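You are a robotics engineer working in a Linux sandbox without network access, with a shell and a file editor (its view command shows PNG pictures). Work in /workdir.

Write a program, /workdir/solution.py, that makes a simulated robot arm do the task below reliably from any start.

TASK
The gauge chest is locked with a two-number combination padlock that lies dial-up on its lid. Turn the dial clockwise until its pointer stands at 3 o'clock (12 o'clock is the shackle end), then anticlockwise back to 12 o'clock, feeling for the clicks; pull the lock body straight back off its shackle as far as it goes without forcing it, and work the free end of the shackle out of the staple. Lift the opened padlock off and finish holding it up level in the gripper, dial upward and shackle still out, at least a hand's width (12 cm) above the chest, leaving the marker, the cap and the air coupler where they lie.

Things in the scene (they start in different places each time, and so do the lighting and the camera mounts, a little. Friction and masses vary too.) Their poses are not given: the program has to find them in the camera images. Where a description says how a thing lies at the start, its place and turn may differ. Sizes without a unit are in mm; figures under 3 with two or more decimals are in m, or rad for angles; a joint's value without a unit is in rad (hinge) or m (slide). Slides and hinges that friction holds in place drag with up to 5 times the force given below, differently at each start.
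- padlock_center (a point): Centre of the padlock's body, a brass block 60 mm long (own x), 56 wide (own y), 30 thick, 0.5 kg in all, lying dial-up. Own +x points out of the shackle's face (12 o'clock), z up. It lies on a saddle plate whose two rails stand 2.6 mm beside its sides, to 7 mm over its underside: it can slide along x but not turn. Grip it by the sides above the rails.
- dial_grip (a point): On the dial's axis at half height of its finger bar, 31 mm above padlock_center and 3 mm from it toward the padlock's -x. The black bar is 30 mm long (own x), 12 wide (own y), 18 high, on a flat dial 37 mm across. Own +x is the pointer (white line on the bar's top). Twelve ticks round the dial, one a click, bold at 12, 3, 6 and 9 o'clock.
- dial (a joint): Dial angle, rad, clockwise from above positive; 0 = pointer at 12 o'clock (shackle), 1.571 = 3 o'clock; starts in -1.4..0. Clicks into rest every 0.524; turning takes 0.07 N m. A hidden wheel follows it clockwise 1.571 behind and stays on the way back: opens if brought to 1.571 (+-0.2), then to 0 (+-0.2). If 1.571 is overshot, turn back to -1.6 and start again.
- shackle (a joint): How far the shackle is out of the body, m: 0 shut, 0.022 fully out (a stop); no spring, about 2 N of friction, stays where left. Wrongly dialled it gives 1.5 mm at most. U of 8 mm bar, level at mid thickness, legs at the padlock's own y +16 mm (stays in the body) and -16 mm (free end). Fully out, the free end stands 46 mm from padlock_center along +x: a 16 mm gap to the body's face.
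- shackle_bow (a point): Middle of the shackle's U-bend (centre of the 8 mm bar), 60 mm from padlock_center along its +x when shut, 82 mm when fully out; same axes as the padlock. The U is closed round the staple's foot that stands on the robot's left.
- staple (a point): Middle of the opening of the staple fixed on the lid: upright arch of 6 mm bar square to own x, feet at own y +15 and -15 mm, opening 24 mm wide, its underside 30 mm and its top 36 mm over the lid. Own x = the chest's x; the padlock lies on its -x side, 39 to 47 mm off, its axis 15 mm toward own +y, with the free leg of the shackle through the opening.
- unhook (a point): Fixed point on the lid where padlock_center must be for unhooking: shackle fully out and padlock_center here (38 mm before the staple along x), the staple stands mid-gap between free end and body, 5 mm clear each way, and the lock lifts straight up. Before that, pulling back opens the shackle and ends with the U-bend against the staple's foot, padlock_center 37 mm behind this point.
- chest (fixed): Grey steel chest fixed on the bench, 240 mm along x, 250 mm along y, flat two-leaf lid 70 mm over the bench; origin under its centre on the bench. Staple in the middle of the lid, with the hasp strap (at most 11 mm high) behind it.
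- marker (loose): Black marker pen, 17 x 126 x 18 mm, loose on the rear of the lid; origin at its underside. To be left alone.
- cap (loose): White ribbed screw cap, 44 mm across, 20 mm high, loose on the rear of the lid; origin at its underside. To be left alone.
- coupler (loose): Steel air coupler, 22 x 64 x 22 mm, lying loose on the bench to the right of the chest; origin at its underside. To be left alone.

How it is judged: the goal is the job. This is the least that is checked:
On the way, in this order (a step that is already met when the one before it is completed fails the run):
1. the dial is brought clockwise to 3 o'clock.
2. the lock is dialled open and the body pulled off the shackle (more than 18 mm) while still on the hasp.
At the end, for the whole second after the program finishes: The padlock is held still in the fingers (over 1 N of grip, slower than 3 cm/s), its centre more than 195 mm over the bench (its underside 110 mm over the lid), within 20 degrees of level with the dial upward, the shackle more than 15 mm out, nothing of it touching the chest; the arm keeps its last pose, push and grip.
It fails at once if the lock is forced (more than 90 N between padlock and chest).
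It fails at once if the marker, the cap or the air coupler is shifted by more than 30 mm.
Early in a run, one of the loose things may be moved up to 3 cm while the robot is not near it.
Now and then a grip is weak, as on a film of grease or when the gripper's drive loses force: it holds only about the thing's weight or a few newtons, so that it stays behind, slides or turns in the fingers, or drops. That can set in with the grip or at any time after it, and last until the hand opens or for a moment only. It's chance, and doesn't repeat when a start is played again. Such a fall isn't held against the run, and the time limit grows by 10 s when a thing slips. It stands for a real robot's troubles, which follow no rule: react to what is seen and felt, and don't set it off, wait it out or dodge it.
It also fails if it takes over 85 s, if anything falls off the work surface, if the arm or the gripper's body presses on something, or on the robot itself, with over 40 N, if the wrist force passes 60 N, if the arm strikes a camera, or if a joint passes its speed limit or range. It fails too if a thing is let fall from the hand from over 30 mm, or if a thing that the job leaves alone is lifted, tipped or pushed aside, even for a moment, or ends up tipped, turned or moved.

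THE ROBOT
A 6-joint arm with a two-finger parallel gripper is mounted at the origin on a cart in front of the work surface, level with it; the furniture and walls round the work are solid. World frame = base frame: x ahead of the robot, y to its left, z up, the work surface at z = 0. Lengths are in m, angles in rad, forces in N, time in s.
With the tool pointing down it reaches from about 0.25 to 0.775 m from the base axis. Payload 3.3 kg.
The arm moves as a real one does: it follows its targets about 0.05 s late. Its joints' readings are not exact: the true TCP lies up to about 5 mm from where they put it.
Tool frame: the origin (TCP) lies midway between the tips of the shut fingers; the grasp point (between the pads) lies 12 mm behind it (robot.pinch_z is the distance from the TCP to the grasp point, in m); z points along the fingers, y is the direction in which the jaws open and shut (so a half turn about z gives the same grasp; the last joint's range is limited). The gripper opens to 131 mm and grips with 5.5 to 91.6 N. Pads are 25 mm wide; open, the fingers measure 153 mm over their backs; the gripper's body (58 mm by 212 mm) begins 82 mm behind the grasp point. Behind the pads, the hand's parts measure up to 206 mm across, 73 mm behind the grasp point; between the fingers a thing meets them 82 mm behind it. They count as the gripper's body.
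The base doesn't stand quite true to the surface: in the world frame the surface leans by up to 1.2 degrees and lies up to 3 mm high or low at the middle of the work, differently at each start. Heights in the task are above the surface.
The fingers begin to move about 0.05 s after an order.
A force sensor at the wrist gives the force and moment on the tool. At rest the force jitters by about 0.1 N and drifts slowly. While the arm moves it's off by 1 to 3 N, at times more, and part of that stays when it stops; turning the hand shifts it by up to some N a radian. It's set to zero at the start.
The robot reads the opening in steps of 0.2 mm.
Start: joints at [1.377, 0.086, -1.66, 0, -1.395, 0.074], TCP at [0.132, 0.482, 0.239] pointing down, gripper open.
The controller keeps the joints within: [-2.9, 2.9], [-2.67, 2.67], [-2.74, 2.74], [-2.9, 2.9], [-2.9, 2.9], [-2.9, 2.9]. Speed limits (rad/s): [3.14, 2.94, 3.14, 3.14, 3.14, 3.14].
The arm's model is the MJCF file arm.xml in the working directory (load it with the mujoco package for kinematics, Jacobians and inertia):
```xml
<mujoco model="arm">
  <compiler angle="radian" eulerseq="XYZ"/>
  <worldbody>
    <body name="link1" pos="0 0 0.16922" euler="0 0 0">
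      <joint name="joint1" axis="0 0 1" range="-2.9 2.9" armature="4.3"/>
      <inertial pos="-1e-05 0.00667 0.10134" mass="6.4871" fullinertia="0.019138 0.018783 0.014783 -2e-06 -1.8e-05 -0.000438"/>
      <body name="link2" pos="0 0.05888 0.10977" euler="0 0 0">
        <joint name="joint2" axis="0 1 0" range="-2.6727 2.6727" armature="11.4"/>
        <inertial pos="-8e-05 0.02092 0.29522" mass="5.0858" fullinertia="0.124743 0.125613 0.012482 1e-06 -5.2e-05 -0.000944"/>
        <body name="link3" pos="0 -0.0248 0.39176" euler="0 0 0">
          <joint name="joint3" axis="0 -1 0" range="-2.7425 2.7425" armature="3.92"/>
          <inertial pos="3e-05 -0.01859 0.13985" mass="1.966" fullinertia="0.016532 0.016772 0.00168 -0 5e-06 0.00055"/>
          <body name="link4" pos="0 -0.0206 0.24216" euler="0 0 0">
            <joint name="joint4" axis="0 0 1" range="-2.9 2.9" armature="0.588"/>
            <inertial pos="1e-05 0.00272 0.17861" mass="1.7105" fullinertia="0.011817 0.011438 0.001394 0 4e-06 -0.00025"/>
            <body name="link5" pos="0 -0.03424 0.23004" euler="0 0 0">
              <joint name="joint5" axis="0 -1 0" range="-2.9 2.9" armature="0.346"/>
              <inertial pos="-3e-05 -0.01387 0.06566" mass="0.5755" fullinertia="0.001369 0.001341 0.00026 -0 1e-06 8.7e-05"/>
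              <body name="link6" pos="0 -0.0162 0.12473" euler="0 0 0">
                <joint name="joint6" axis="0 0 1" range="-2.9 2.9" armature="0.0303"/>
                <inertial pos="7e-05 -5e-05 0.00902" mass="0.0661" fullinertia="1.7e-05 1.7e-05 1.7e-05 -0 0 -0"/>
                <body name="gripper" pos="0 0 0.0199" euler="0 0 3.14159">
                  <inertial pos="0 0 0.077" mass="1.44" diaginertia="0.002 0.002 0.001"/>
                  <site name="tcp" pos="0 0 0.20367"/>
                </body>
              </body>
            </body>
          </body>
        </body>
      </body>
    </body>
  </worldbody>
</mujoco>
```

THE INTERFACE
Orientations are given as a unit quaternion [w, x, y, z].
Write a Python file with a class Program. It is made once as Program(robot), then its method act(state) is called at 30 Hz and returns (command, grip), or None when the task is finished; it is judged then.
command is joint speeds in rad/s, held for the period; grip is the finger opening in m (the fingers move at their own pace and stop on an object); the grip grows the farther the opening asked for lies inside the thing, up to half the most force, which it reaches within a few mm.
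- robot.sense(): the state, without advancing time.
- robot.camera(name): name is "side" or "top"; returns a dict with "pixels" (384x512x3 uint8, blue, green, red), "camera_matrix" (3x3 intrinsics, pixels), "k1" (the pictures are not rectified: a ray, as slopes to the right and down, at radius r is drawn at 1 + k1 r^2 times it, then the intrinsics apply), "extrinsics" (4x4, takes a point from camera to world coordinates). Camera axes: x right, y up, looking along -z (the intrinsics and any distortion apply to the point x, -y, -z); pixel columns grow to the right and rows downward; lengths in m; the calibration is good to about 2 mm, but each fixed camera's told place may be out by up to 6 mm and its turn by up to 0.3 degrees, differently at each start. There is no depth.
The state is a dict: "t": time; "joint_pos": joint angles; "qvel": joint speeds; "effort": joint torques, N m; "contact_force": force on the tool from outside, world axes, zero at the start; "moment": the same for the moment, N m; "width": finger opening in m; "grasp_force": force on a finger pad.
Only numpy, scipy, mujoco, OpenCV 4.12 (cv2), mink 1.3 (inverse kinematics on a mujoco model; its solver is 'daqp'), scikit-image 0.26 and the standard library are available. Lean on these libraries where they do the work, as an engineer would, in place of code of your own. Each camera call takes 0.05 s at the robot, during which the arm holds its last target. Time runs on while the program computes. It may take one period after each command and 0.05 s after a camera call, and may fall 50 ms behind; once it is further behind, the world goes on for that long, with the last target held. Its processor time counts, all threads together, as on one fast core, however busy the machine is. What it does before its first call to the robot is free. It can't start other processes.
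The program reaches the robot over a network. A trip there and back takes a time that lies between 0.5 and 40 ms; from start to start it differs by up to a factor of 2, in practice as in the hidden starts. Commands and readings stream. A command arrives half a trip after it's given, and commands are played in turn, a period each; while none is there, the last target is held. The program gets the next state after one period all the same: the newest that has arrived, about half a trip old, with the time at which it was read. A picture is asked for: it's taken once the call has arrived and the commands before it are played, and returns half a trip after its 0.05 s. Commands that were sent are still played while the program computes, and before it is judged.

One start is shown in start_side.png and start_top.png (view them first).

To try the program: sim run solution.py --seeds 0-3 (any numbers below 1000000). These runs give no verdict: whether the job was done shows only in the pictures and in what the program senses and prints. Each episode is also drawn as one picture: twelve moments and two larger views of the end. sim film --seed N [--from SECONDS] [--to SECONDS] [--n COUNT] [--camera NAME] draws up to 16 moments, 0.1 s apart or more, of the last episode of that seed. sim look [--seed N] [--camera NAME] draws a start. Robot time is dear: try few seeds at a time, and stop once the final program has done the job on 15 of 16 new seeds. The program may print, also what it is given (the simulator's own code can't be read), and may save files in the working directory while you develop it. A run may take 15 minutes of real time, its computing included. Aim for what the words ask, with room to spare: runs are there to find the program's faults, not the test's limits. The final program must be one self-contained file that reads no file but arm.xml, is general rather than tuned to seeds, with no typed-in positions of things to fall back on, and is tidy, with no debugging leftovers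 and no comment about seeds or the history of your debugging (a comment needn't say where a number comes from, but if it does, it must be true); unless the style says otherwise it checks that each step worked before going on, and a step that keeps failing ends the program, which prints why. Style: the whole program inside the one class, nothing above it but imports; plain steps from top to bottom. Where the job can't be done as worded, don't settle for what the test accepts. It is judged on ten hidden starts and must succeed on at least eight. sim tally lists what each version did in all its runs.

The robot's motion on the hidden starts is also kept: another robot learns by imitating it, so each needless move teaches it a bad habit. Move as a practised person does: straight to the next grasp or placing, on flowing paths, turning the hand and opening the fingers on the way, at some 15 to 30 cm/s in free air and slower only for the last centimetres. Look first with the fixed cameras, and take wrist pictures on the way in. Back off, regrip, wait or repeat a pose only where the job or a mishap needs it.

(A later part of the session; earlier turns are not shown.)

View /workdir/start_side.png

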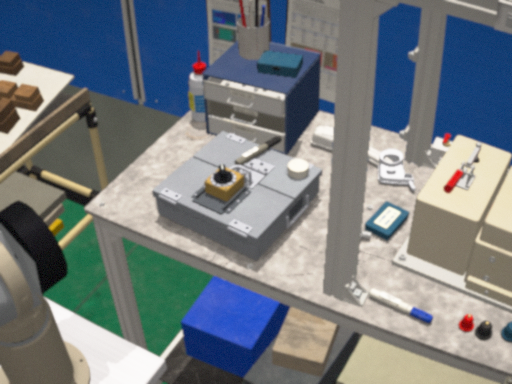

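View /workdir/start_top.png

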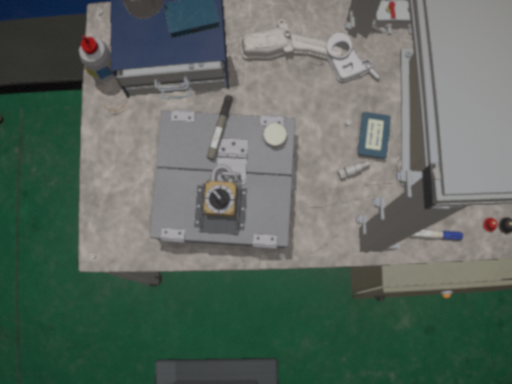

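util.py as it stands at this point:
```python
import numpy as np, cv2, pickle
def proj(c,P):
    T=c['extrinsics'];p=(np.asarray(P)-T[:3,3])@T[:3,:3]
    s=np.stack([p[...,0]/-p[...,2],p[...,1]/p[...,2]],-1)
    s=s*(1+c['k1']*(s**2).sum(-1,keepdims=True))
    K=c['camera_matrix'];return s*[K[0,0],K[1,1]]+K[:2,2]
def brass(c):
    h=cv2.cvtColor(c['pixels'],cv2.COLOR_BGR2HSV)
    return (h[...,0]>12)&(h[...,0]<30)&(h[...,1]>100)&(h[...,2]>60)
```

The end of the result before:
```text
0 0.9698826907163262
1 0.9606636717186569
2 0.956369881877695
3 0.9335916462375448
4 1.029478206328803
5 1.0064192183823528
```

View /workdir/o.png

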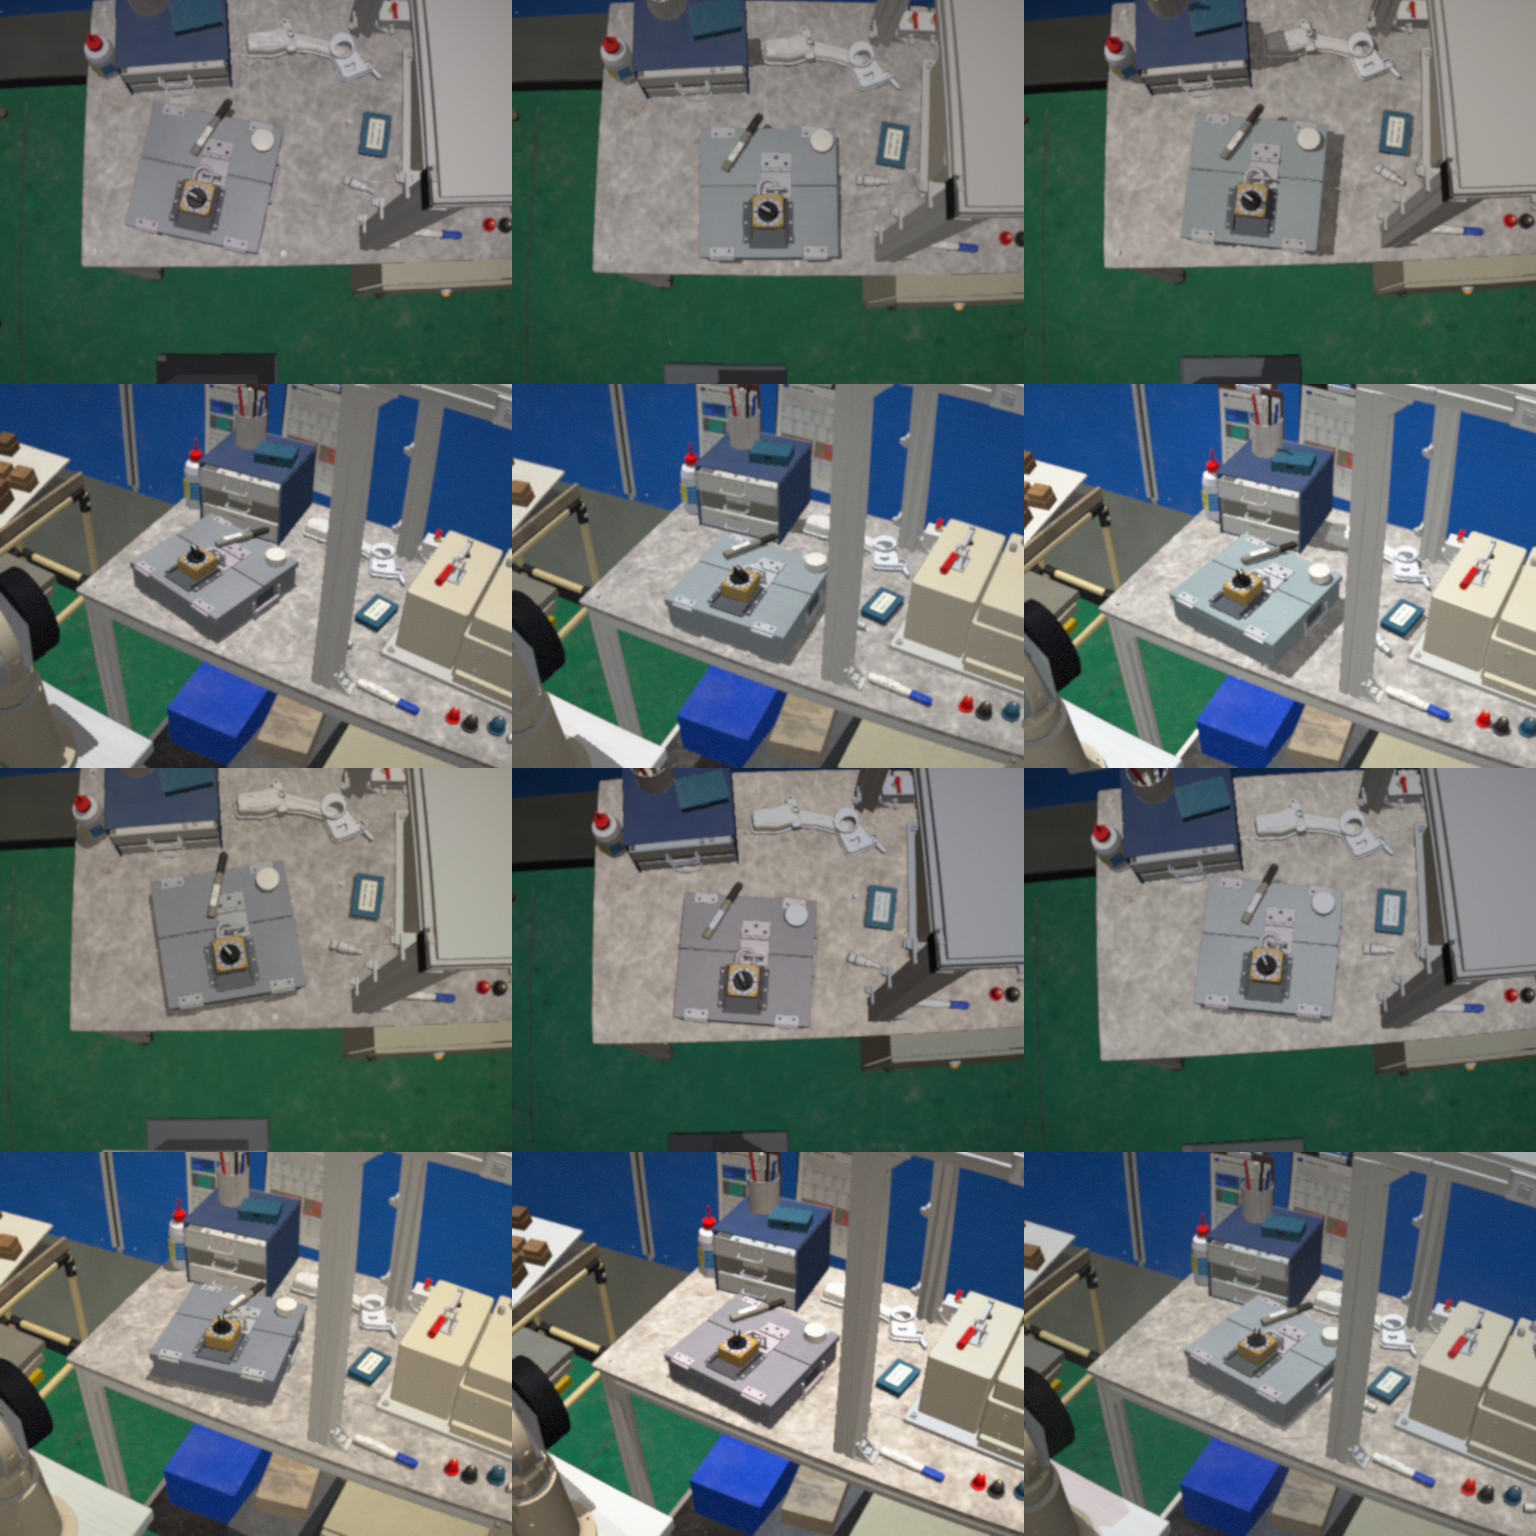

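```bash
cd /workdir; cat >> util.py <<'E'
def ray(c,uv):
    K=c['camera_matrix'];d=(np.asarray(uv,float)-K[:2,2])/[K[0,0],K[1,1]];s=d.copy()
    for _ in range(10): s=d/(1+c['k1']*(s**2).sum(-1,keepdims=True))
    v=np.concatenate([s*[1,-1],-np.ones_like(s[...,:1])],-1)
    return v@c['extrinsics'][:3,:3].T
def onplane(c,uv,z):
    v=ray(c,uv);o=c['extrinsics'][:3,3]
    return o+v*((z-o[2])/v[...,2:])
def rect(c,ctr,z,half,res,yaw=0):
    a=np.arange(half,-half,-res);X,Y=np.meshgrid(a,a,indexing='ij')
    cs,sn=np.cos(yaw),np.sin(yaw)
    P=np.stack([ctr[0]+cs*X-sn*Y,ctr[1]+sn*X+cs*Y,np.full_like(X,z)],-1)
    uv=proj(c,P).astype(np.float32)
    return cv2.remap(c['pixels'],uv[...,0],uv[...,1],cv2.INTER_CUBIC)
E
cat > v2.py <<'E'
from util import *
A=[];B=[]
for i in range(6):
    d=pickle.load(open(f'data/g{i}.pkl','rb'))
    c=d['top'][0];m=brass(c);m[:150]=0;m[260:]=0;m[:,330:]=0
    v,u=np.nonzero(m);p=onplane(c,[u.mean(),v.mean()],.104);print(p)
    A.append(rect(c,p,.104,.1,.0004))
    s=d['side'][0];u,v=proj(s,p).astype(int)
    B.append(cv2.resize(s['pixels'][v-42:v+42,u-42:u+42],(500,500),interpolation=cv2.INTER_CUBIC))
cv2.imwrite('o.png',np.vstack([np.hstack(A[:3]),np.hstack(A[3:])]))
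cv2.imwrite('o2.png',np.vstack([np.hstack(B[:3]),np.hstack(B[3:])]))
E
python v2.py
```

View /workdir/o.png

View /workdir/o2.png

```text
[ 0.49131815 -0.03902439  0.104     ]
[ 0.49958743 -0.12737216  0.104     ]
[ 0.50444601 -0.08586023  0.104     ]
[ 0.51219876 -0.09163924  0.104     ]
[ 0.49156498 -0.09289867  0.104     ]
[ 0.5309926 -0.1186783  0.104    ]
```

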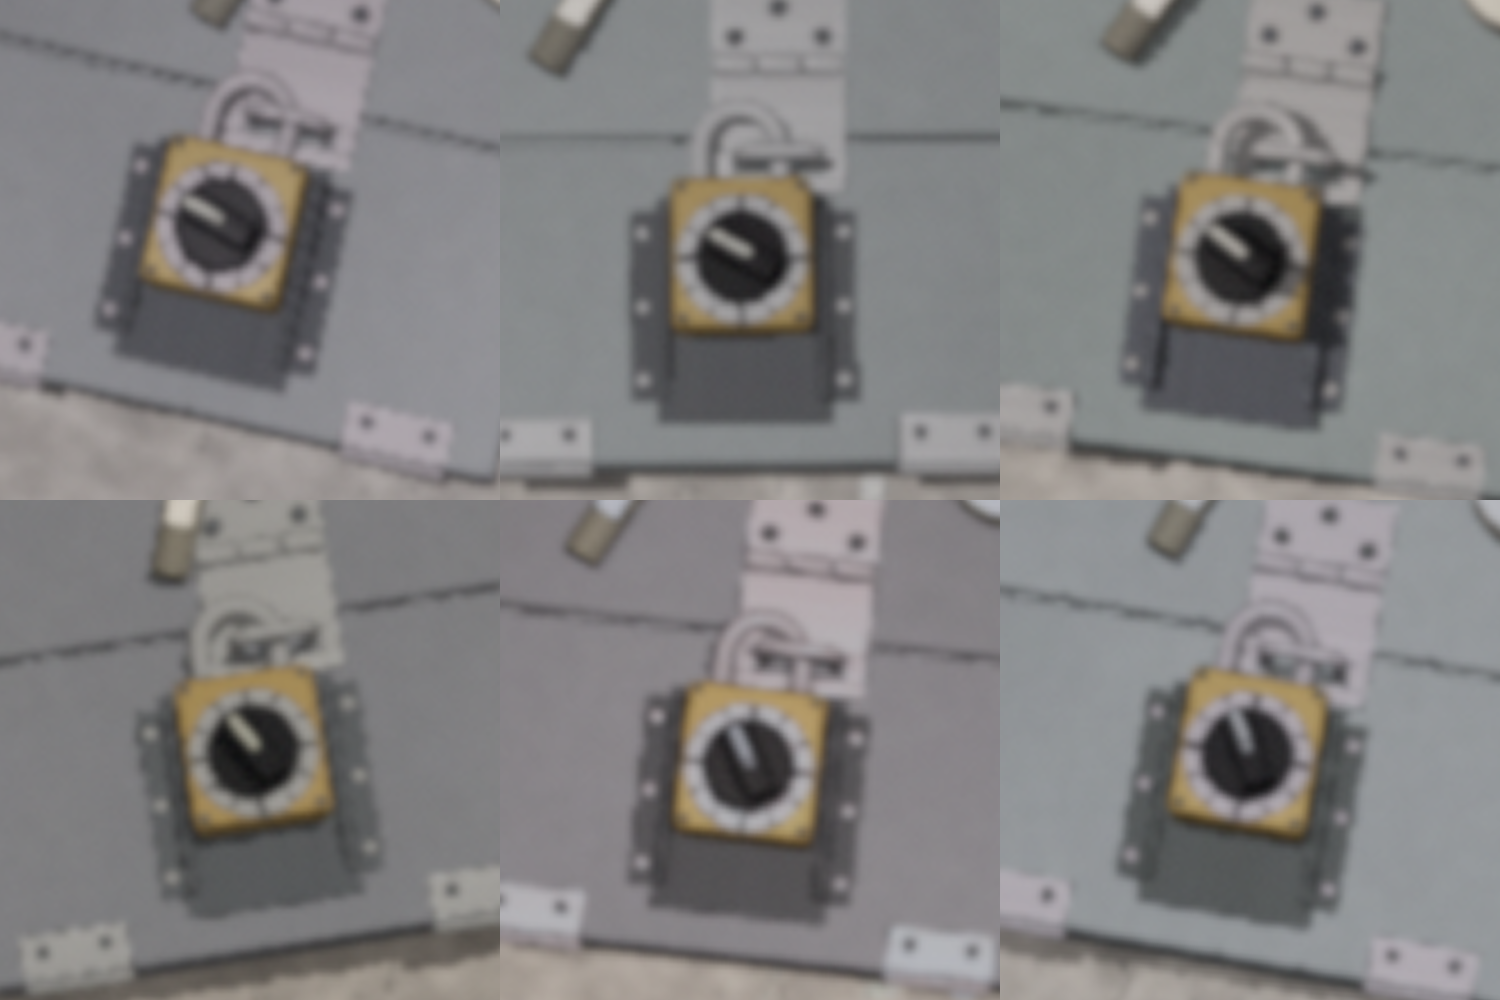

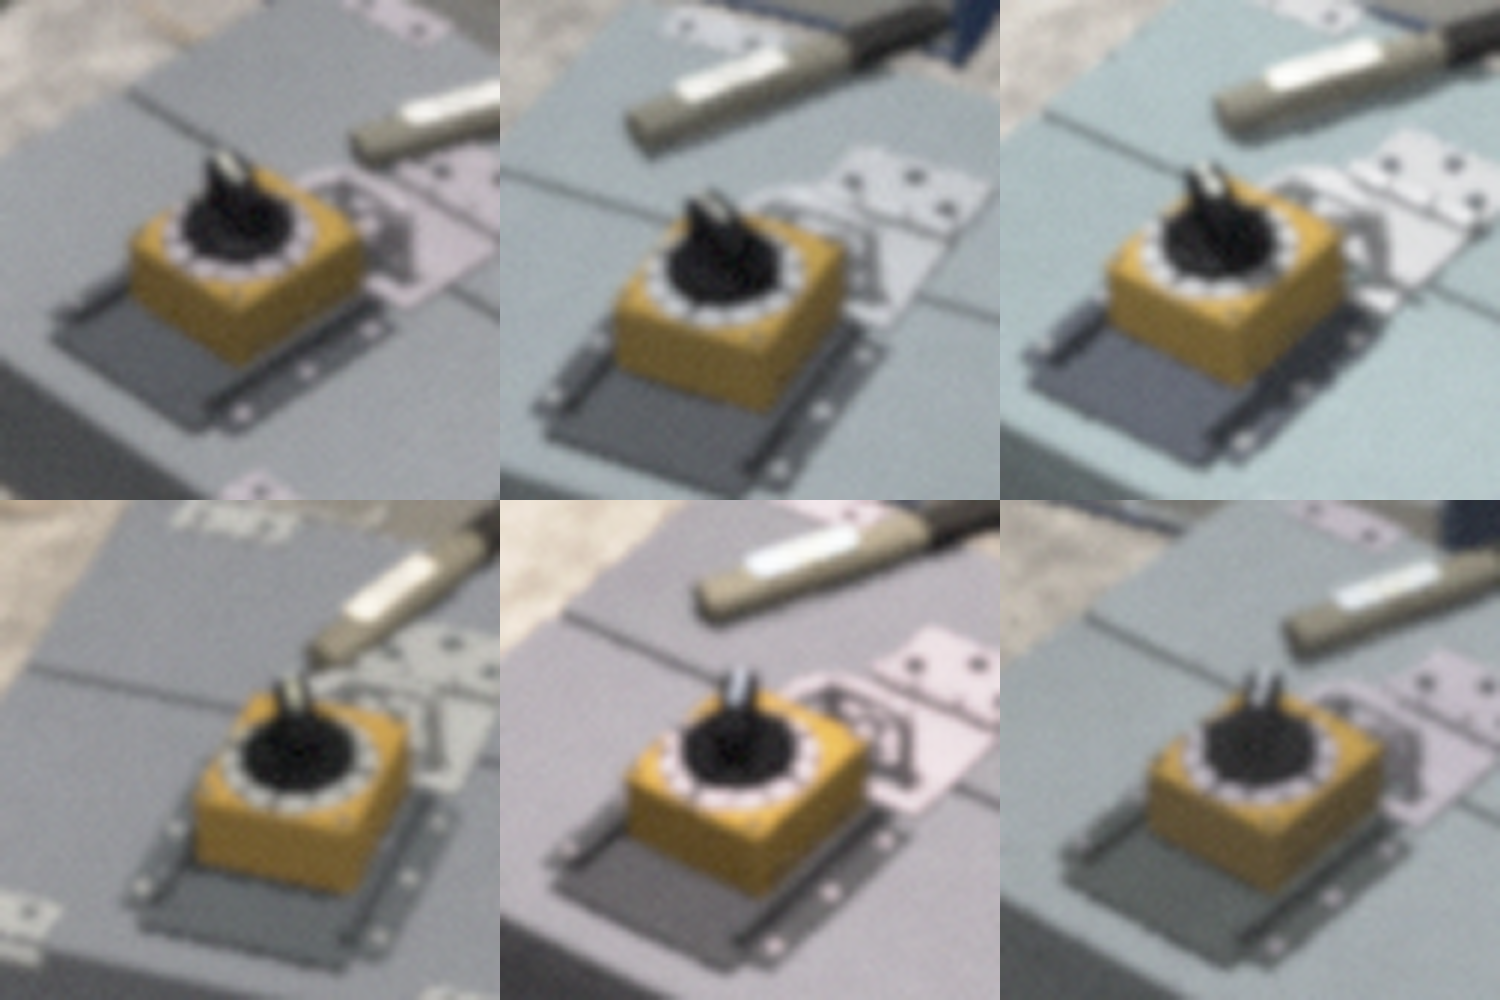

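```bash
cd /workdir; cat > v3.py <<'E'
from util import *
from scipy.optimize import least_squares
from skimage.measure import find_contours
import time
def chroma(c):
    b,g,r=cv2.split(cv2.GaussianBlur(c['pixels'].astype(np.float32),(0,0),.5))
    return (np.minimum(r,1.3*g)-b)/(r+g+b+20)*(r>g)
def plan(c,img,ctr,z,half,res):
    a=np.arange(half,-half,-res);X,Y=np.meshgrid(a+ctr[0],a+ctr[1],indexing='ij')
    P=np.stack([X,Y,np.full_like(X,z)],-1);uv=proj(c,P).astype(np.float32)
    return cv2.remap(img,uv[...,0],uv[...,1],cv2.INTER_LINEAR),P
def corners(x,y,z,yaw,ch=.003):
    o=np.array([(sx*(.03-a),sy*(.028-b),sz*.015) for sx in(1,-1) for sy in (1,-1) for sz in(1,-1) for a,b in((ch,0),(0,ch))])
    c,s=np.cos(yaw),np.sin(yaw)
    return o@np.array([[c,s,0],[-s,c,0],[0,0,1]])+[x,y,z]
an=np.linspace(0,2*np.pi,72,endpoint=False);D=np.stack([np.cos(an),np.sin(an)])
if __name__=='__main__':
  T=[]
  for i in range(6):
    d=pickle.load(open(f'data/g{i}.pkl','rb'));cs=[d['top'][0],d['side'][0]]
    t=time.time()
    ch=[chroma(c) for c in cs]
    sc=[]
    for c,m in zip(cs,ch):
        r,P=plan(c,(m>.14).astype(np.float32),(.5,0),.095,.35,.004);sc.append(cv2.blur(r,(17,17)))
    s=np.minimum(*sc);k=np.unravel_index(s.argmax(),s.shape);p=P[k]
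    s2=s.copy();s2[np.linalg.norm(P-p,axis=-1)>.08]*=-1
    print(i,p,s.max(),-s2.min())
    row=[]
    for c,m in zip(cs,ch):
        u,v=proj(c,p).astype(int);w=m[v-32:v+32,u-32:u+32]
        pts=np.vstack([k for k in find_contours(w,.13) if len(k)>8])[:,::-1]+[u-32,v-32]
        sup=(pts@D).max(0)
        f=lambda a:(proj(c,corners(a[0],a[1],.089,a[2]))@D).max(0)+a[3]-sup
        r=least_squares(f,[p[0],p[1],0,0],loss='soft_l1',f_scale=.3,x_scale=[.002,.002,.05,1])
        print('   ',np.round(r.x*[1000,1000,57.3,1],1),np.round(r.fun.std(),2))
        im=cv2.resize(np.clip(w*800,0,255).astype(np.uint8),None,fx=4,fy=4,interpolation=cv2.INTER_NEAREST)
        im=cv2.cvtColor(im,cv2.COLOR_GRAY2BGR)
        h=cv2.convexHull(((proj(c,corners(r.x[0],r.x[1],.089,r.x[2]))-[u-32.5,v-32.5])*4).astype(np.int32))
        cv2.polylines(im,[h],True,(0,0,255));row.append(im)
    T.append(np.vstack(row));print(time.time()-t)
  cv2.imwrite('o.png',np.hstack(T))
E
python v3.py
```

View /workdir/o.png

```text
0 [ 0.502 -0.026  0.095] 0.06694691 0.015276952
    [503.6 -27.9 -12.9  -1.7] 0.41
    [502.  -28.  -11.4  -1.7] 0.53
0.09258008003234863
1 [ 0.502 -0.118  0.095] 0.15055957 0.026005622
    [ 4.980e+02 -1.238e+02 -4.000e-01 -1.200e+00] 0.54
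    [ 487.8 -123.3    0.6   -1.7] 1.48
0.0680227279663086
2 [ 0.502 -0.082  0.095] 0.1705977 0.025170984
    [502.9 -82.2  -9.   -1.1] 0.53
    [504.2 -75.1  -8.4  -1.6] 0.65
0.05619096755981445
3 [ 0.514 -0.09   0.095] 0.20696367 0.033155818
    [513.1 -92.3   7.4  -1. ] 0.45
    [ 516.5 -105.1    8.    -1.2] 0.32
0.04259657859802246
4 [ 0.486 -0.09   0.095] 0.17128366 0.025448069
    [487.3 -92.2  -8.4  -1. ] 0.48
    [489.9 -88.3  -5.3  -1.3] 0.7
0.03838014602661133
5 [ 0.53  -0.114  0.095] 0.15629731 0.016834721
    [ 530.4 -117.7  -10.8   -1.5] 0.49
    [ 534.5 -119.3   -8.8   -1.9] 1.16
0.037668704986572266
```

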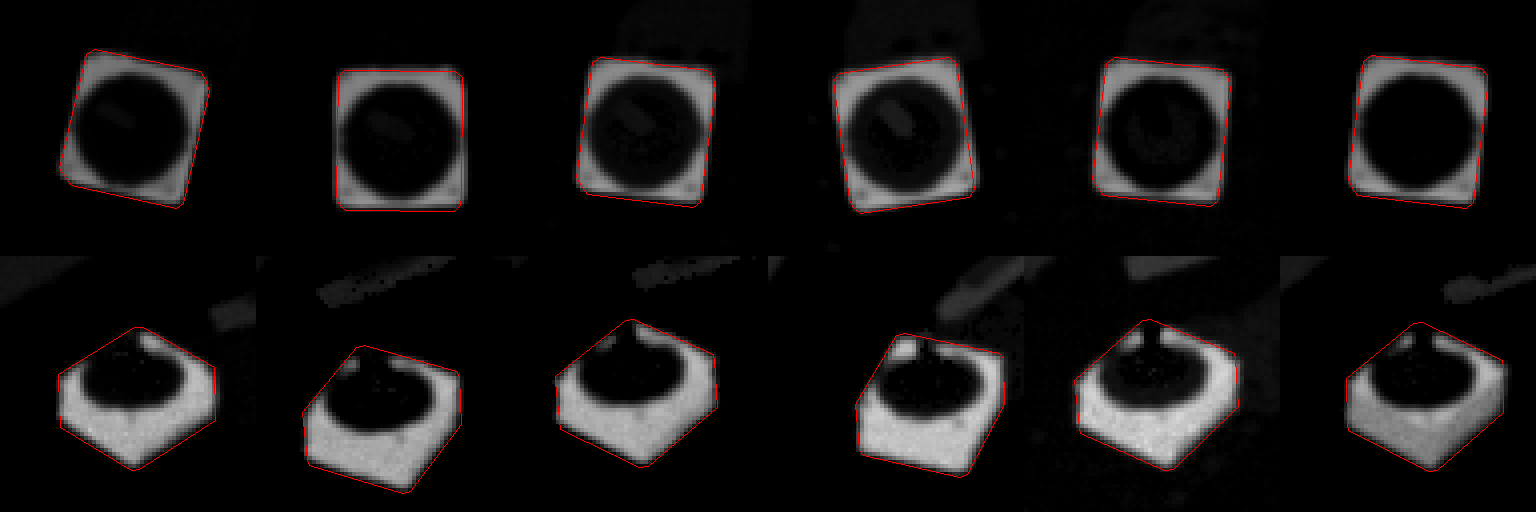

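```bash
cd /workdir; cat > probe.py <<'E'
import numpy as np, pickle, os, mujoco, mink, sys
from scipy.spatial.transform import Rotation as R
class Program:
    def __init__(s, robot):
        s.r=robot; s.m=mujoco.MjModel.from_xml_path('arm.xml'); s.cfg=mink.Configuration(s.m); s.meas=mink.Configuration(s.m)
        s.task=mink.FrameTask('tcp','site',1.,.3); s.g=s.run(); s.log=[]; s.pics=[]; s.grip=.131
    def act(s, st):
        s.st=st; s.meas.update(st['joint_pos']); s.T=s.meas.get_transform_frame_to_world('tcp','site')
        v=next(s.g,None)
        if v is None:
            pickle.dump((s.log,s.pics),open(f'/workdir/data/p{s.i}.pkl','wb')); return None
        s.log.append(dict(st,tcp=s.T.translation(),cmd=s.p.copy(),yaw=s.yaw,grip=s.grip,q=s.cfg.q.copy()))
        return v,s.grip
    def step(s,p,yaw):
        s.p=np.array(p);s.yaw=yaw
        Rm=R.from_euler('z',yaw).as_matrix()@np.diag([1,-1,-1.])
        s.task.set_target(mink.SE3.from_rotation_and_translation(mink.SO3.from_matrix(Rm),s.p))
        q=s.cfg.q.copy()
        for _ in range(2): s.cfg.integrate_inplace(mink.solve_ik(s.cfg,[s.task],1.,'daqp',1e-6),1.)
        return (s.cfg.q-q)*30
    def move(s,p,yaw,T):
        p0,y0=s.p,s.yaw;n=int(T*30)
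        for i in range(1,n+1):
            u=i/n;u=u**3*(10-15*u+6*u*u)
            yield s.step(p0+(np.array(p)-p0)*u,y0+(yaw-y0)*u)
    def pic(s):
        s.pics.append(dict(top=s.r.camera('top'),side=s.r.camera('side'),T=s.T.as_matrix(),w=s.st['width'],t=s.st['t']))
    def run(s):
        s.cfg.update(s.st['joint_pos']); s.p=s.T.translation(); M=s.T.rotation().as_matrix(); print(M)
        s.yaw=np.arctan2(M[1,0],M[0,0]); s.i=len(os.listdir('/workdir/data'))
        s.pic()
        x,y=.503,-.028; ya=1.0
        off=s.yaw-1.3
        s.grip=.04
        yield from s.move([x,y,.17],ya+off,3)
        for w,z,a in((.04,.17,1.4),(.04,.17,.5),(.04,.17,-.3),(.04,.14,0),(.04,.14,1.0)):
            s.grip=w
            yield from s.move([x,y,z],a+off,1.2); yield from s.move(s.p,s.yaw,.3); s.pic()
        f0=s.st['contact_force']
        while s.st['contact_force'][2]-f0[2]<6 and s.p[2]>.095: yield s.step(s.p-[0,0,.0004],s.yaw)
        yield from s.move(s.p,s.yaw,.7); s.pic()
        yield from s.move(s.p+[0,0,.004],s.yaw,.7)
        for i in range(45):
            s.grip=max(0,s.grip-.001); yield s.step(s.p,s.yaw)
        s.pic()
        s.grip=.075; yield from s.move(s.p,s.yaw,1)
        yield from s.move(s.p+[0,0,.03],off-.22,1.5); s.pic()
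E
sim run probe.py --seeds 0; ls data pics
```

```text
seed 0: ran (21.94 s)
  peaks (forces smoothed over 0.04 s; joint_speed as a share of its limit): {'wrist_N': 0.82, 'joint_speed': 0.49}
  printed:
    [[ 2.64597445e-01  9.64358914e-01 -2.77083751e-04]
     [ 9.64358579e-01 -2.64597584e-01 -8.05451173e-04]
     [-8.50059710e-04 -5.40877705e-05 -9.99999637e-01]]
seed 0 drawn, picture: /workdir/pics/film_7_0.png
1 run
data:
g0.pkl
g1.pkl
g2.pkl
g3.pkl
g4.pkl
g5.pkl
p6.pkl

pics:
film_7_0.png
```

View /workdir/pics/film_7_0.png

```bash
cd /workdir; cat > v4.py <<'E'
from util import *
log,pics=pickle.load(open('data/p6.pkl','rb'))
A=[];B=[]
for p in pics[1:]:
    for n,L in(('side',A),('top',B)):
        c=p[n];u,v=proj(c,[.503,-.028,.17]).astype(int);h=64
        im=cv2.resize(c['pixels'][v-h:v+h,u-h:u+h],None,fx=4,fy=4,interpolation=cv2.INTER_CUBIC)
        T=p['T']
        for sy in(-1,1):
            for sx in(-1,1):
                q=(proj(c,T[:3,3]+T[:3,:3]@[sx*.0125,sy*p['w']/2,0])-[u-h-.5,v-h-.5])*4
                cv2.circle(im,tuple(q.astype(int)),2,(0,0,255),-1)
        L.append(im)
cv2.imwrite('o.png',np.vstack([np.hstack(A[:4]),np.hstack(A[4:8]),np.hstack(B[:4])]))
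np.set_printoptions(precision=2,suppress=True,linewidth=200)
for l in log[::8]: print(round(l['t'],2),l['tcp']*1e3,(l['tcp']-l['cmd'])*1e3,l['contact_force'],l['moment']*10,round(l['width']*1e3,1),round(l['grip']*1e3,1),round(l['grasp_force'],1))
E
python v4.py
```

View /workdir/o.png

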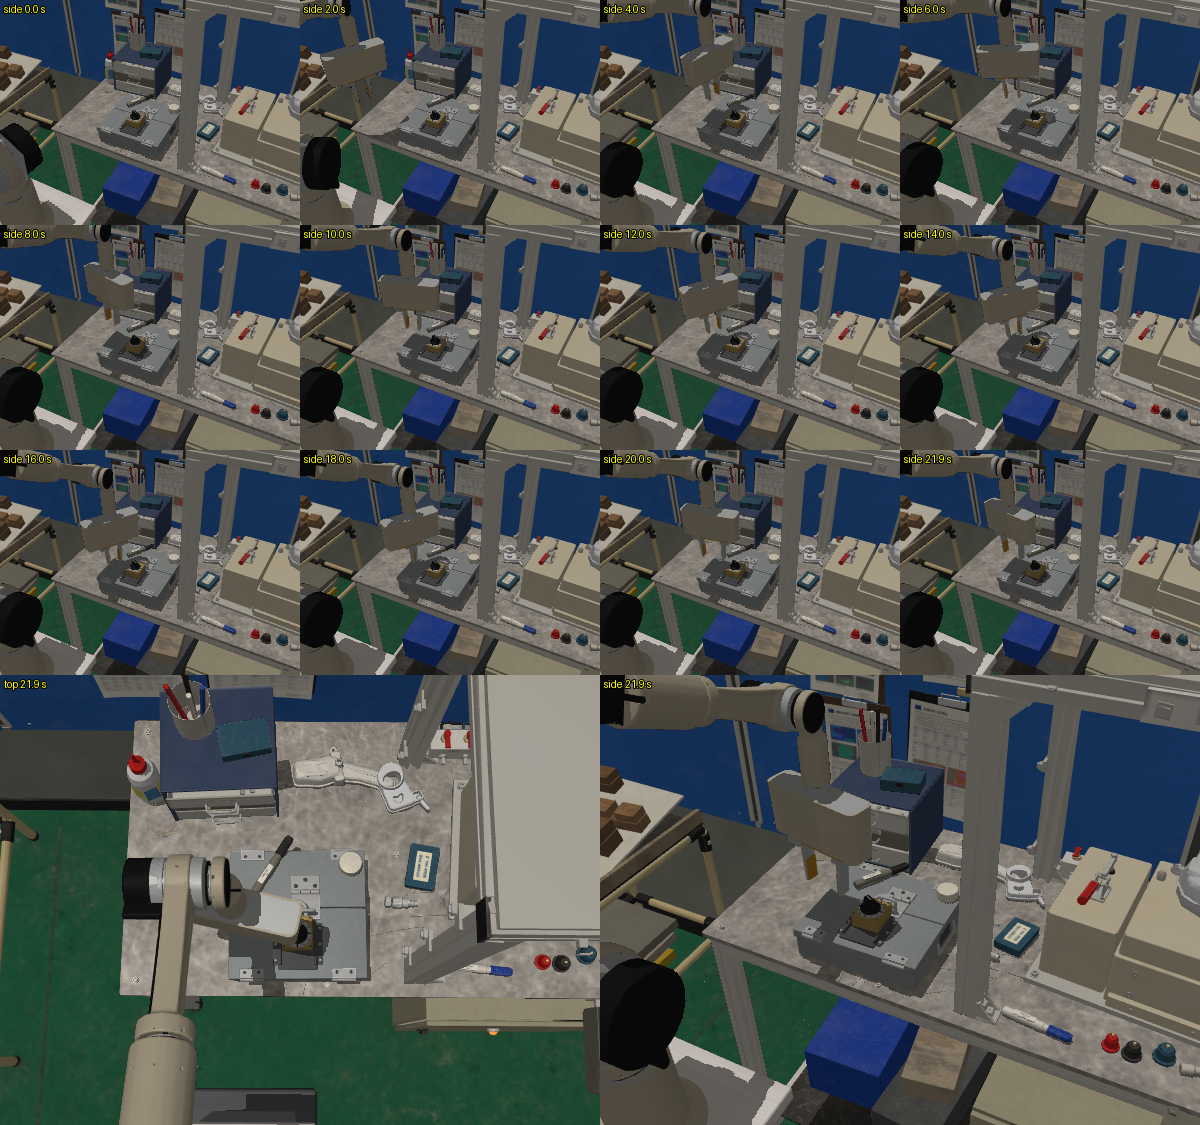

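```text
0.0 [132.22 481.97 238.09] [-0.01  0.01  0.  ] [0. 0. 0.] [-0.   -0.01  0.  ] 131.3 40.0 0.0
0.38 [132.62 481.03 238.62] [-2.78  3.43  1.11] [-0.65  0.73  0.57] [ 0.53  0.32 -0.07] 90.5 40.0 0.0
0.64 [144.24 465.   236.13] [-6.43  8.4   1.43] [-0.59  1.15  0.22] [0.5  0.51 0.06] 41.4 40.0 0.0
0.91 [171.68 427.56 231.21] [-10.58  14.41   2.3 ] [-0.44  0.16 -0.56] [0.47 0.34 0.02] 40.0 40.0 0.0
1.18 [214.36 368.37 223.46] [-14.86  19.8    3.18] [ 0.1  -0.09  0.01] [0.31 0.15 0.05] 40.0 40.0 0.0
1.44 [269.36 292.26 213.57] [-17.51  23.     3.88] [ 0.53 -0.68 -0.2 ] [ 0.06 -0.15  0.11] 40.0 40.0 0.0
1.71 [330.59 208.07 203.8 ] [-17.76  23.36   5.4 ] [ 1.41  0.09 -0.06] [-0.33 -0.28 -0.02] 40.0 40.0 0.0
1.98 [387.58 124.79 191.18] [-18.42  19.39   3.37] [ 1.37 -1.19 -0.07] [-0.39 -0.66 -0.08] 40.0 40.0 0.0
2.24 [438.22  55.47 182.01] [-14.74  14.64   2.82] [ 2.02 -1.29  0.11] [-0.66 -0.9  -0.03] 40.0 40.0 0.0
2.51 [474.52   5.83 175.36] [-10.04   8.46   1.98] [ 1.47 -1.48 -0.54] [-0.74 -0.99 -0.14] 40.0 40.0 0.0
2.77 [496.33 -20.46 171.76] [-3.5   3.17  1.18] [ 2.37 -0.76 -0.65] [-0.72 -1.03 -0.12] 40.0 40.0 0.0
3.04 [502.76 -27.71 170.39] [-0.24  0.28  0.39] [ 1.9  -0.56 -0.04] [-0.45 -0.82 -0.09] 40.0 40.0 0.0
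3.31 [502.97 -27.8  170.48] [-0.03  0.2   0.48] [ 1.88 -0.61 -0.26] [-0.27 -0.62 -0.05] 40.0 40.0 0.0
3.58 [503.32 -27.77 170.78] [0.32 0.23 0.78] [ 1.14 -0.37 -0.21] [-0.14 -0.39 -0.13] 40.0 40.0 0.0
3.84 [503.32 -27.81 170.78] [0.32 0.19 0.78] [0.25 0.06 0.06] [-0.01  0.04  0.02] 40.0 40.0 0.0
4.11 [503.31 -27.79 170.79] [0.31 0.21 0.79] [-0.49  0.18  0.15] [-0.03  0.16  0.11] 40.0 40.0 0.0
4.38 [503.23 -27.79 170.36] [0.23 0.21 0.36] [-0.6   0.18 -0.16] [ 0.01  0.26 -0.09] 40.0 40.0 0.0
4.75 [503.2  -28.05 170.36] [ 0.2  -0.05  0.36] [-0.73  0.06 -0.  ] [-0.18  0.2   0.03] 40.0 40.0 0.0
5.02 [503.2  -28.04 170.34] [ 0.2  -0.04  0.34] [-0.2  -0.08 -0.12] [0.01 0.14 0.02] 40.0 40.0 0.0
5.28 [503.21 -28.06 170.35] [ 0.21 -0.06  0.35] [ 1.78 -0.7  -0.31] [-0.21 -0.6  -0.16] 40.0 40.0 0.0
5.55 [503.21 -28.05 170.35] [ 0.21 -0.05  0.35] [ 3.3  -1.41  0.67] [-0.65 -1.11 -0.35] 40.0 40.0 0.0
5.82 [503.2  -28.06 170.34] [ 0.2  -0.06  0.34] [ 4.13 -2.55 -0.06] [-0.94 -1.39 -0.41] 40.0 40.0 0.0
6.08 [503.2  -28.05 170.36] [ 0.2  -0.05  0.36] [ 4.24 -2.64 -0.14] [-0.96 -1.51 -0.37] 40.0 40.0 0.0
6.46 [503.42 -28.2  170.38] [ 0.42 -0.2   0.38] [ 4.19 -2.75 -0.14] [-0.93 -1.49 -0.24] 40.0 40.0 0.0
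6.72 [503.44 -28.2  170.39] [ 0.44 -0.2   0.39] [ 4.89 -3.54  0.21] [-1.12 -1.65 -0.49] 40.0 40.0 0.0
6.99 [503.43 -28.2  170.38] [ 0.43 -0.2   0.38] [ 5.38 -5.41  0.08] [-1.98 -1.64 -0.65] 40.0 40.0 0.0
7.26 [503.41 -28.19 170.37] [ 0.41 -0.19  0.37] [ 5.05 -6.87 -0.23] [-2.57 -1.85 -0.93] 40.0 40.0 0.0
7.53 [503.41 -28.2  170.37] [ 0.41 -0.2   0.37] [ 5.28 -7.59 -0.1 ] [-2.85 -1.87 -0.9 ] 40.0 40.0 0.0
7.79 [503.42 -28.21 170.37] [ 0.42 -0.21  0.37] [ 5.32 -7.56 -0.2 ] [-2.71 -1.84 -0.85] 40.0 40.0 0.0
8.17 [503.52 -28.2  170.27] [ 0.52 -0.2   2.57] [ 4.67 -7.59  0.08] [-2.68 -1.56 -0.76] 40.0 40.0 0.0
8.43 [505.67 -28.16 164.14] [ 2.67 -0.16  6.04] [ 4.82 -7.55  0.18] [-2.56 -1.76 -0.71] 40.0 40.0 0.0
8.7 [505.43 -28.18 151.65] [ 2.43 -0.18  5.35] [ 5.23 -6.68  0.17] [-2.14 -1.81 -0.64] 40.0 40.0 0.0
8.97 [504.89 -28.17 142.86] [ 1.89 -0.17  2.52] [ 4.99 -6.34  0.19] [-2.18 -1.8  -0.7 ] 40.0 40.0 0.0
9.23 [503.71 -28.19 140.73] [ 0.71 -0.19  0.73] [ 5.13 -5.8   0.03] [-2.06 -1.8  -0.67] 40.0 40.0 0.0
9.61 [503.32 -28.22 140.39] [ 0.32 -0.22  0.39] [ 5.4  -5.91  0.07] [-1.94 -1.83 -0.59] 40.0 40.0 0.0
9.88 [503.32 -28.21 140.39] [ 0.32 -0.21  0.39] [ 4.95 -5.05  0.09] [-1.77 -1.7  -0.5 ] 40.0 40.0 0.0
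10.14 [503.3  -28.21 140.37] [ 0.3  -0.21  0.37] [ 4.51 -2.63 -0.59] [-1.06 -1.52 -0.23] 40.0 40.0 0.0
10.41 [503.29 -28.22 140.38] [ 0.29 -0.22  0.38] [ 2.3  -0.94  0.22] [-0.46 -1.14  0.01] 40.0 40.0 0.0
10.68 [503.31 -28.21 140.37] [ 0.31 -0.21  0.37] [ 1.95 -0.71  0.32] [-0.26 -0.67  0.01] 40.0 40.0 0.0
10.94 [503.31 -28.2  140.39] [ 0.31 -0.2   0.39] [ 1.83 -0.59  0.21] [-0.39 -0.6  -0.14] 40.0 40.0 0.0
11.32 [503.49 -28.2  139.36] [ 0.49 -0.2   1.76] [ 1.53 -0.77  0.04] [-0.29 -0.58 -0.05] 40.0 40.0 0.0
11.58 [503.28 -28.2  135.68] [ 0.28 -0.2   1.28] [ 1.82 -0.49 -0.08] [-0.32 -0.55 -0.11] 40.0 40.0 0.0
11.85 [503.3  -28.19 132.47] [ 0.3  -0.19  1.27] [ 1.74 -0.76  0.09] [-0.35 -0.65 -0.04] 40.0 40.0 0.0
12.12 [503.32 -28.18 129.29] [ 0.32 -0.18  1.29] [ 1.99 -0.57  0.06] [-0.25 -0.67 -0.06] 40.0 40.0 0.0
12.38 [503.3  -28.2  126.07] [ 0.3  -0.2   1.27] [ 1.56 -0.31  0.17] [-0.3  -0.6  -0.13] 40.0 40.0 0.0
12.65 [503.3  -28.19 122.86] [ 0.3  -0.19  1.26] [ 1.9  -0.45  0.14] [-0.28 -0.64 -0.09] 40.0 40.0 0.0
12.92 [503.3  -28.2  119.66] [ 0.3  -0.2   1.26] [ 1.74 -0.76 -0.02] [-0.32 -0.57  0.01] 40.0 40.0 0.0
13.18 [503.32 -28.21 116.47] [ 0.32 -0.21  1.27] [ 1.74 -0.42  0.15] [-0.38 -0.58 -0.17] 40.0 40.0 0.0
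13.45 [503.32 -28.18 113.29] [ 0.32 -0.18  1.29] [ 1.43 -0.27  0.31] [-0.11 -0.55 -0.13] 40.0 40.0 0.0
13.72 [503.32 -28.18 110.06] [ 0.32 -0.18  1.26] [ 1.7  -0.52 -0.08] [-0.33 -0.71 -0.06] 40.0 40.0 0.0
13.98 [503.3  -28.2  106.86] [ 0.3  -0.2   1.26] [ 1.52 -0.47  0.43] [-0.27 -0.49 -0.15] 40.0 40.0 0.0
14.25 [503.32 -28.21 103.66] [ 0.32 -0.21  1.26] [ 1.73 -0.55  0.15] [-0.28 -0.61  0.02] 40.0 40.0 0.0
14.52 [503.29 -28.07 100.44] [ 0.29 -0.07  1.24] [ 1.72 -0.49  0.17] [-0.26 -0.72 -0.06] 40.0 40.0 0.0
14.78 [503.33 -28.06  97.26] [ 0.33 -0.06  1.26] [ 1.77 -0.49  0.15] [-0.24 -0.74 -0.15] 40.0 40.0 0.0
15.05 [503.17 -28.06  94.89] [ 0.17 -0.06  0.09] [ 1.85 -0.59  0.21] [-0.29 -0.66 -0.09] 40.0 40.0 0.0
15.32 [503.16 -28.06  94.88] [ 0.16 -0.06  0.08] [ 1.8  -0.62  0.12] [-0.33 -0.62 -0.02] 40.0 40.0 0.0
15.58 [503.18 -27.83  94.89] [0.18 0.17 0.09] [ 1.72 -0.58  0.01] [-0.29 -0.53 -0.1 ] 40.0 40.0 0.0
15.96 [503.16 -27.8   94.88] [ 0.16  0.2  -1.06] [ 1.71 -0.6   0.02] [-0.3  -0.61 -0.16] 40.0 40.0 0.0
16.23 [501.91 -27.82  95.3 ] [-1.09  0.18 -3.14] [ 1.85 -0.61 -0.15] [-0.31 -0.64 -0.08] 40.0 40.0 0.0
16.49 [503.06 -27.8   98.58] [ 0.06  0.2  -0.22] [ 1.97 -0.56 -0.08] [-0.28 -0.85 -0.12] 39.8 37.0 0.0
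16.76 [503.24 -27.83  98.99] [0.24 0.17 0.19] [ 1.79 -0.34 -0.19] [-0.24 -0.65 -0.07] 32.5 29.0 0.0
17.02 [503.3  -27.82  99.14] [0.3  0.18 0.34] [ 1.82 -0.6  -0.16] [-0.28 -0.69 -0.13] 24.4 21.0 0.0
17.29 [503.31 -27.82  99.16] [0.31 0.18 0.36] [ 1.87 -0.76 -0.15] [-0.32 -0.68 -0.22] 16.4 13.0 0.0
17.56 [503.33 -27.81  99.18] [0.33 0.19 0.38] [ 1.78 -0.66 -0.2 ] [-0.31 -0.61 -0.08] 8.3 5.0 0.0
17.82 [503.31 -27.81  99.18] [0.31 0.19 0.38] [ 1.98 -0.64 -0.2 ] [-0.38 -0.67  0.  ] 0.6 0.0 0.0
18.2 [503.33 -27.82  99.2 ] [0.33 0.18 0.4 ] [ 1.86 -0.5  -0.26] [-0.36 -0.7  -0.08] 18.4 75.0 0.0
18.47 [503.31 -27.8   99.17] [0.31 0.2  0.37] [ 1.89 -0.63 -0.33] [-0.27 -0.65 -0.12] 72.5 75.0 0.0
18.73 [503.33 -27.82  99.18] [0.33 0.18 0.38] [ 1.93 -0.39 -0.08] [-0.38 -0.78 -0.03] 75.0 75.0 0.0
19.0 [503.33 -27.81  99.18] [0.33 0.19 0.38] [ 1.78 -0.73 -0.15] [-0.35 -0.78 -0.1 ] 75.0 75.0 0.0
19.27 [503.13 -27.81  99.49] [ 0.13  0.19 -0.57] [ 1.46 -0.64 -0.41] [-0.42 -0.65 -0.11] 75.0 75.0 0.0
19.53 [503.22 -27.81 104.18] [ 0.22  0.19 -1.94] [ 2.74 -1.45 -0.17] [-0.45 -1.13 -0.35] 75.0 75.0 0.0
19.8 [503.27 -27.81 113.2 ] [ 0.27  0.19 -2.47] [ 4.12 -2.82 -0.26] [-1.11 -1.62 -0.5 ] 75.0 75.0 0.0
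20.07 [503.38 -27.81 122.81] [ 0.38  0.19 -1.53] [ 5.54 -5.55 -0.69] [-1.91 -1.82 -0.74] 75.0 75.0 0.0
20.33 [503.44 -27.82 128.49] [0.44 0.18 0.03] [ 5.36 -7.01 -0.01] [-2.45 -1.81 -0.81] 75.0 75.0 0.0
```

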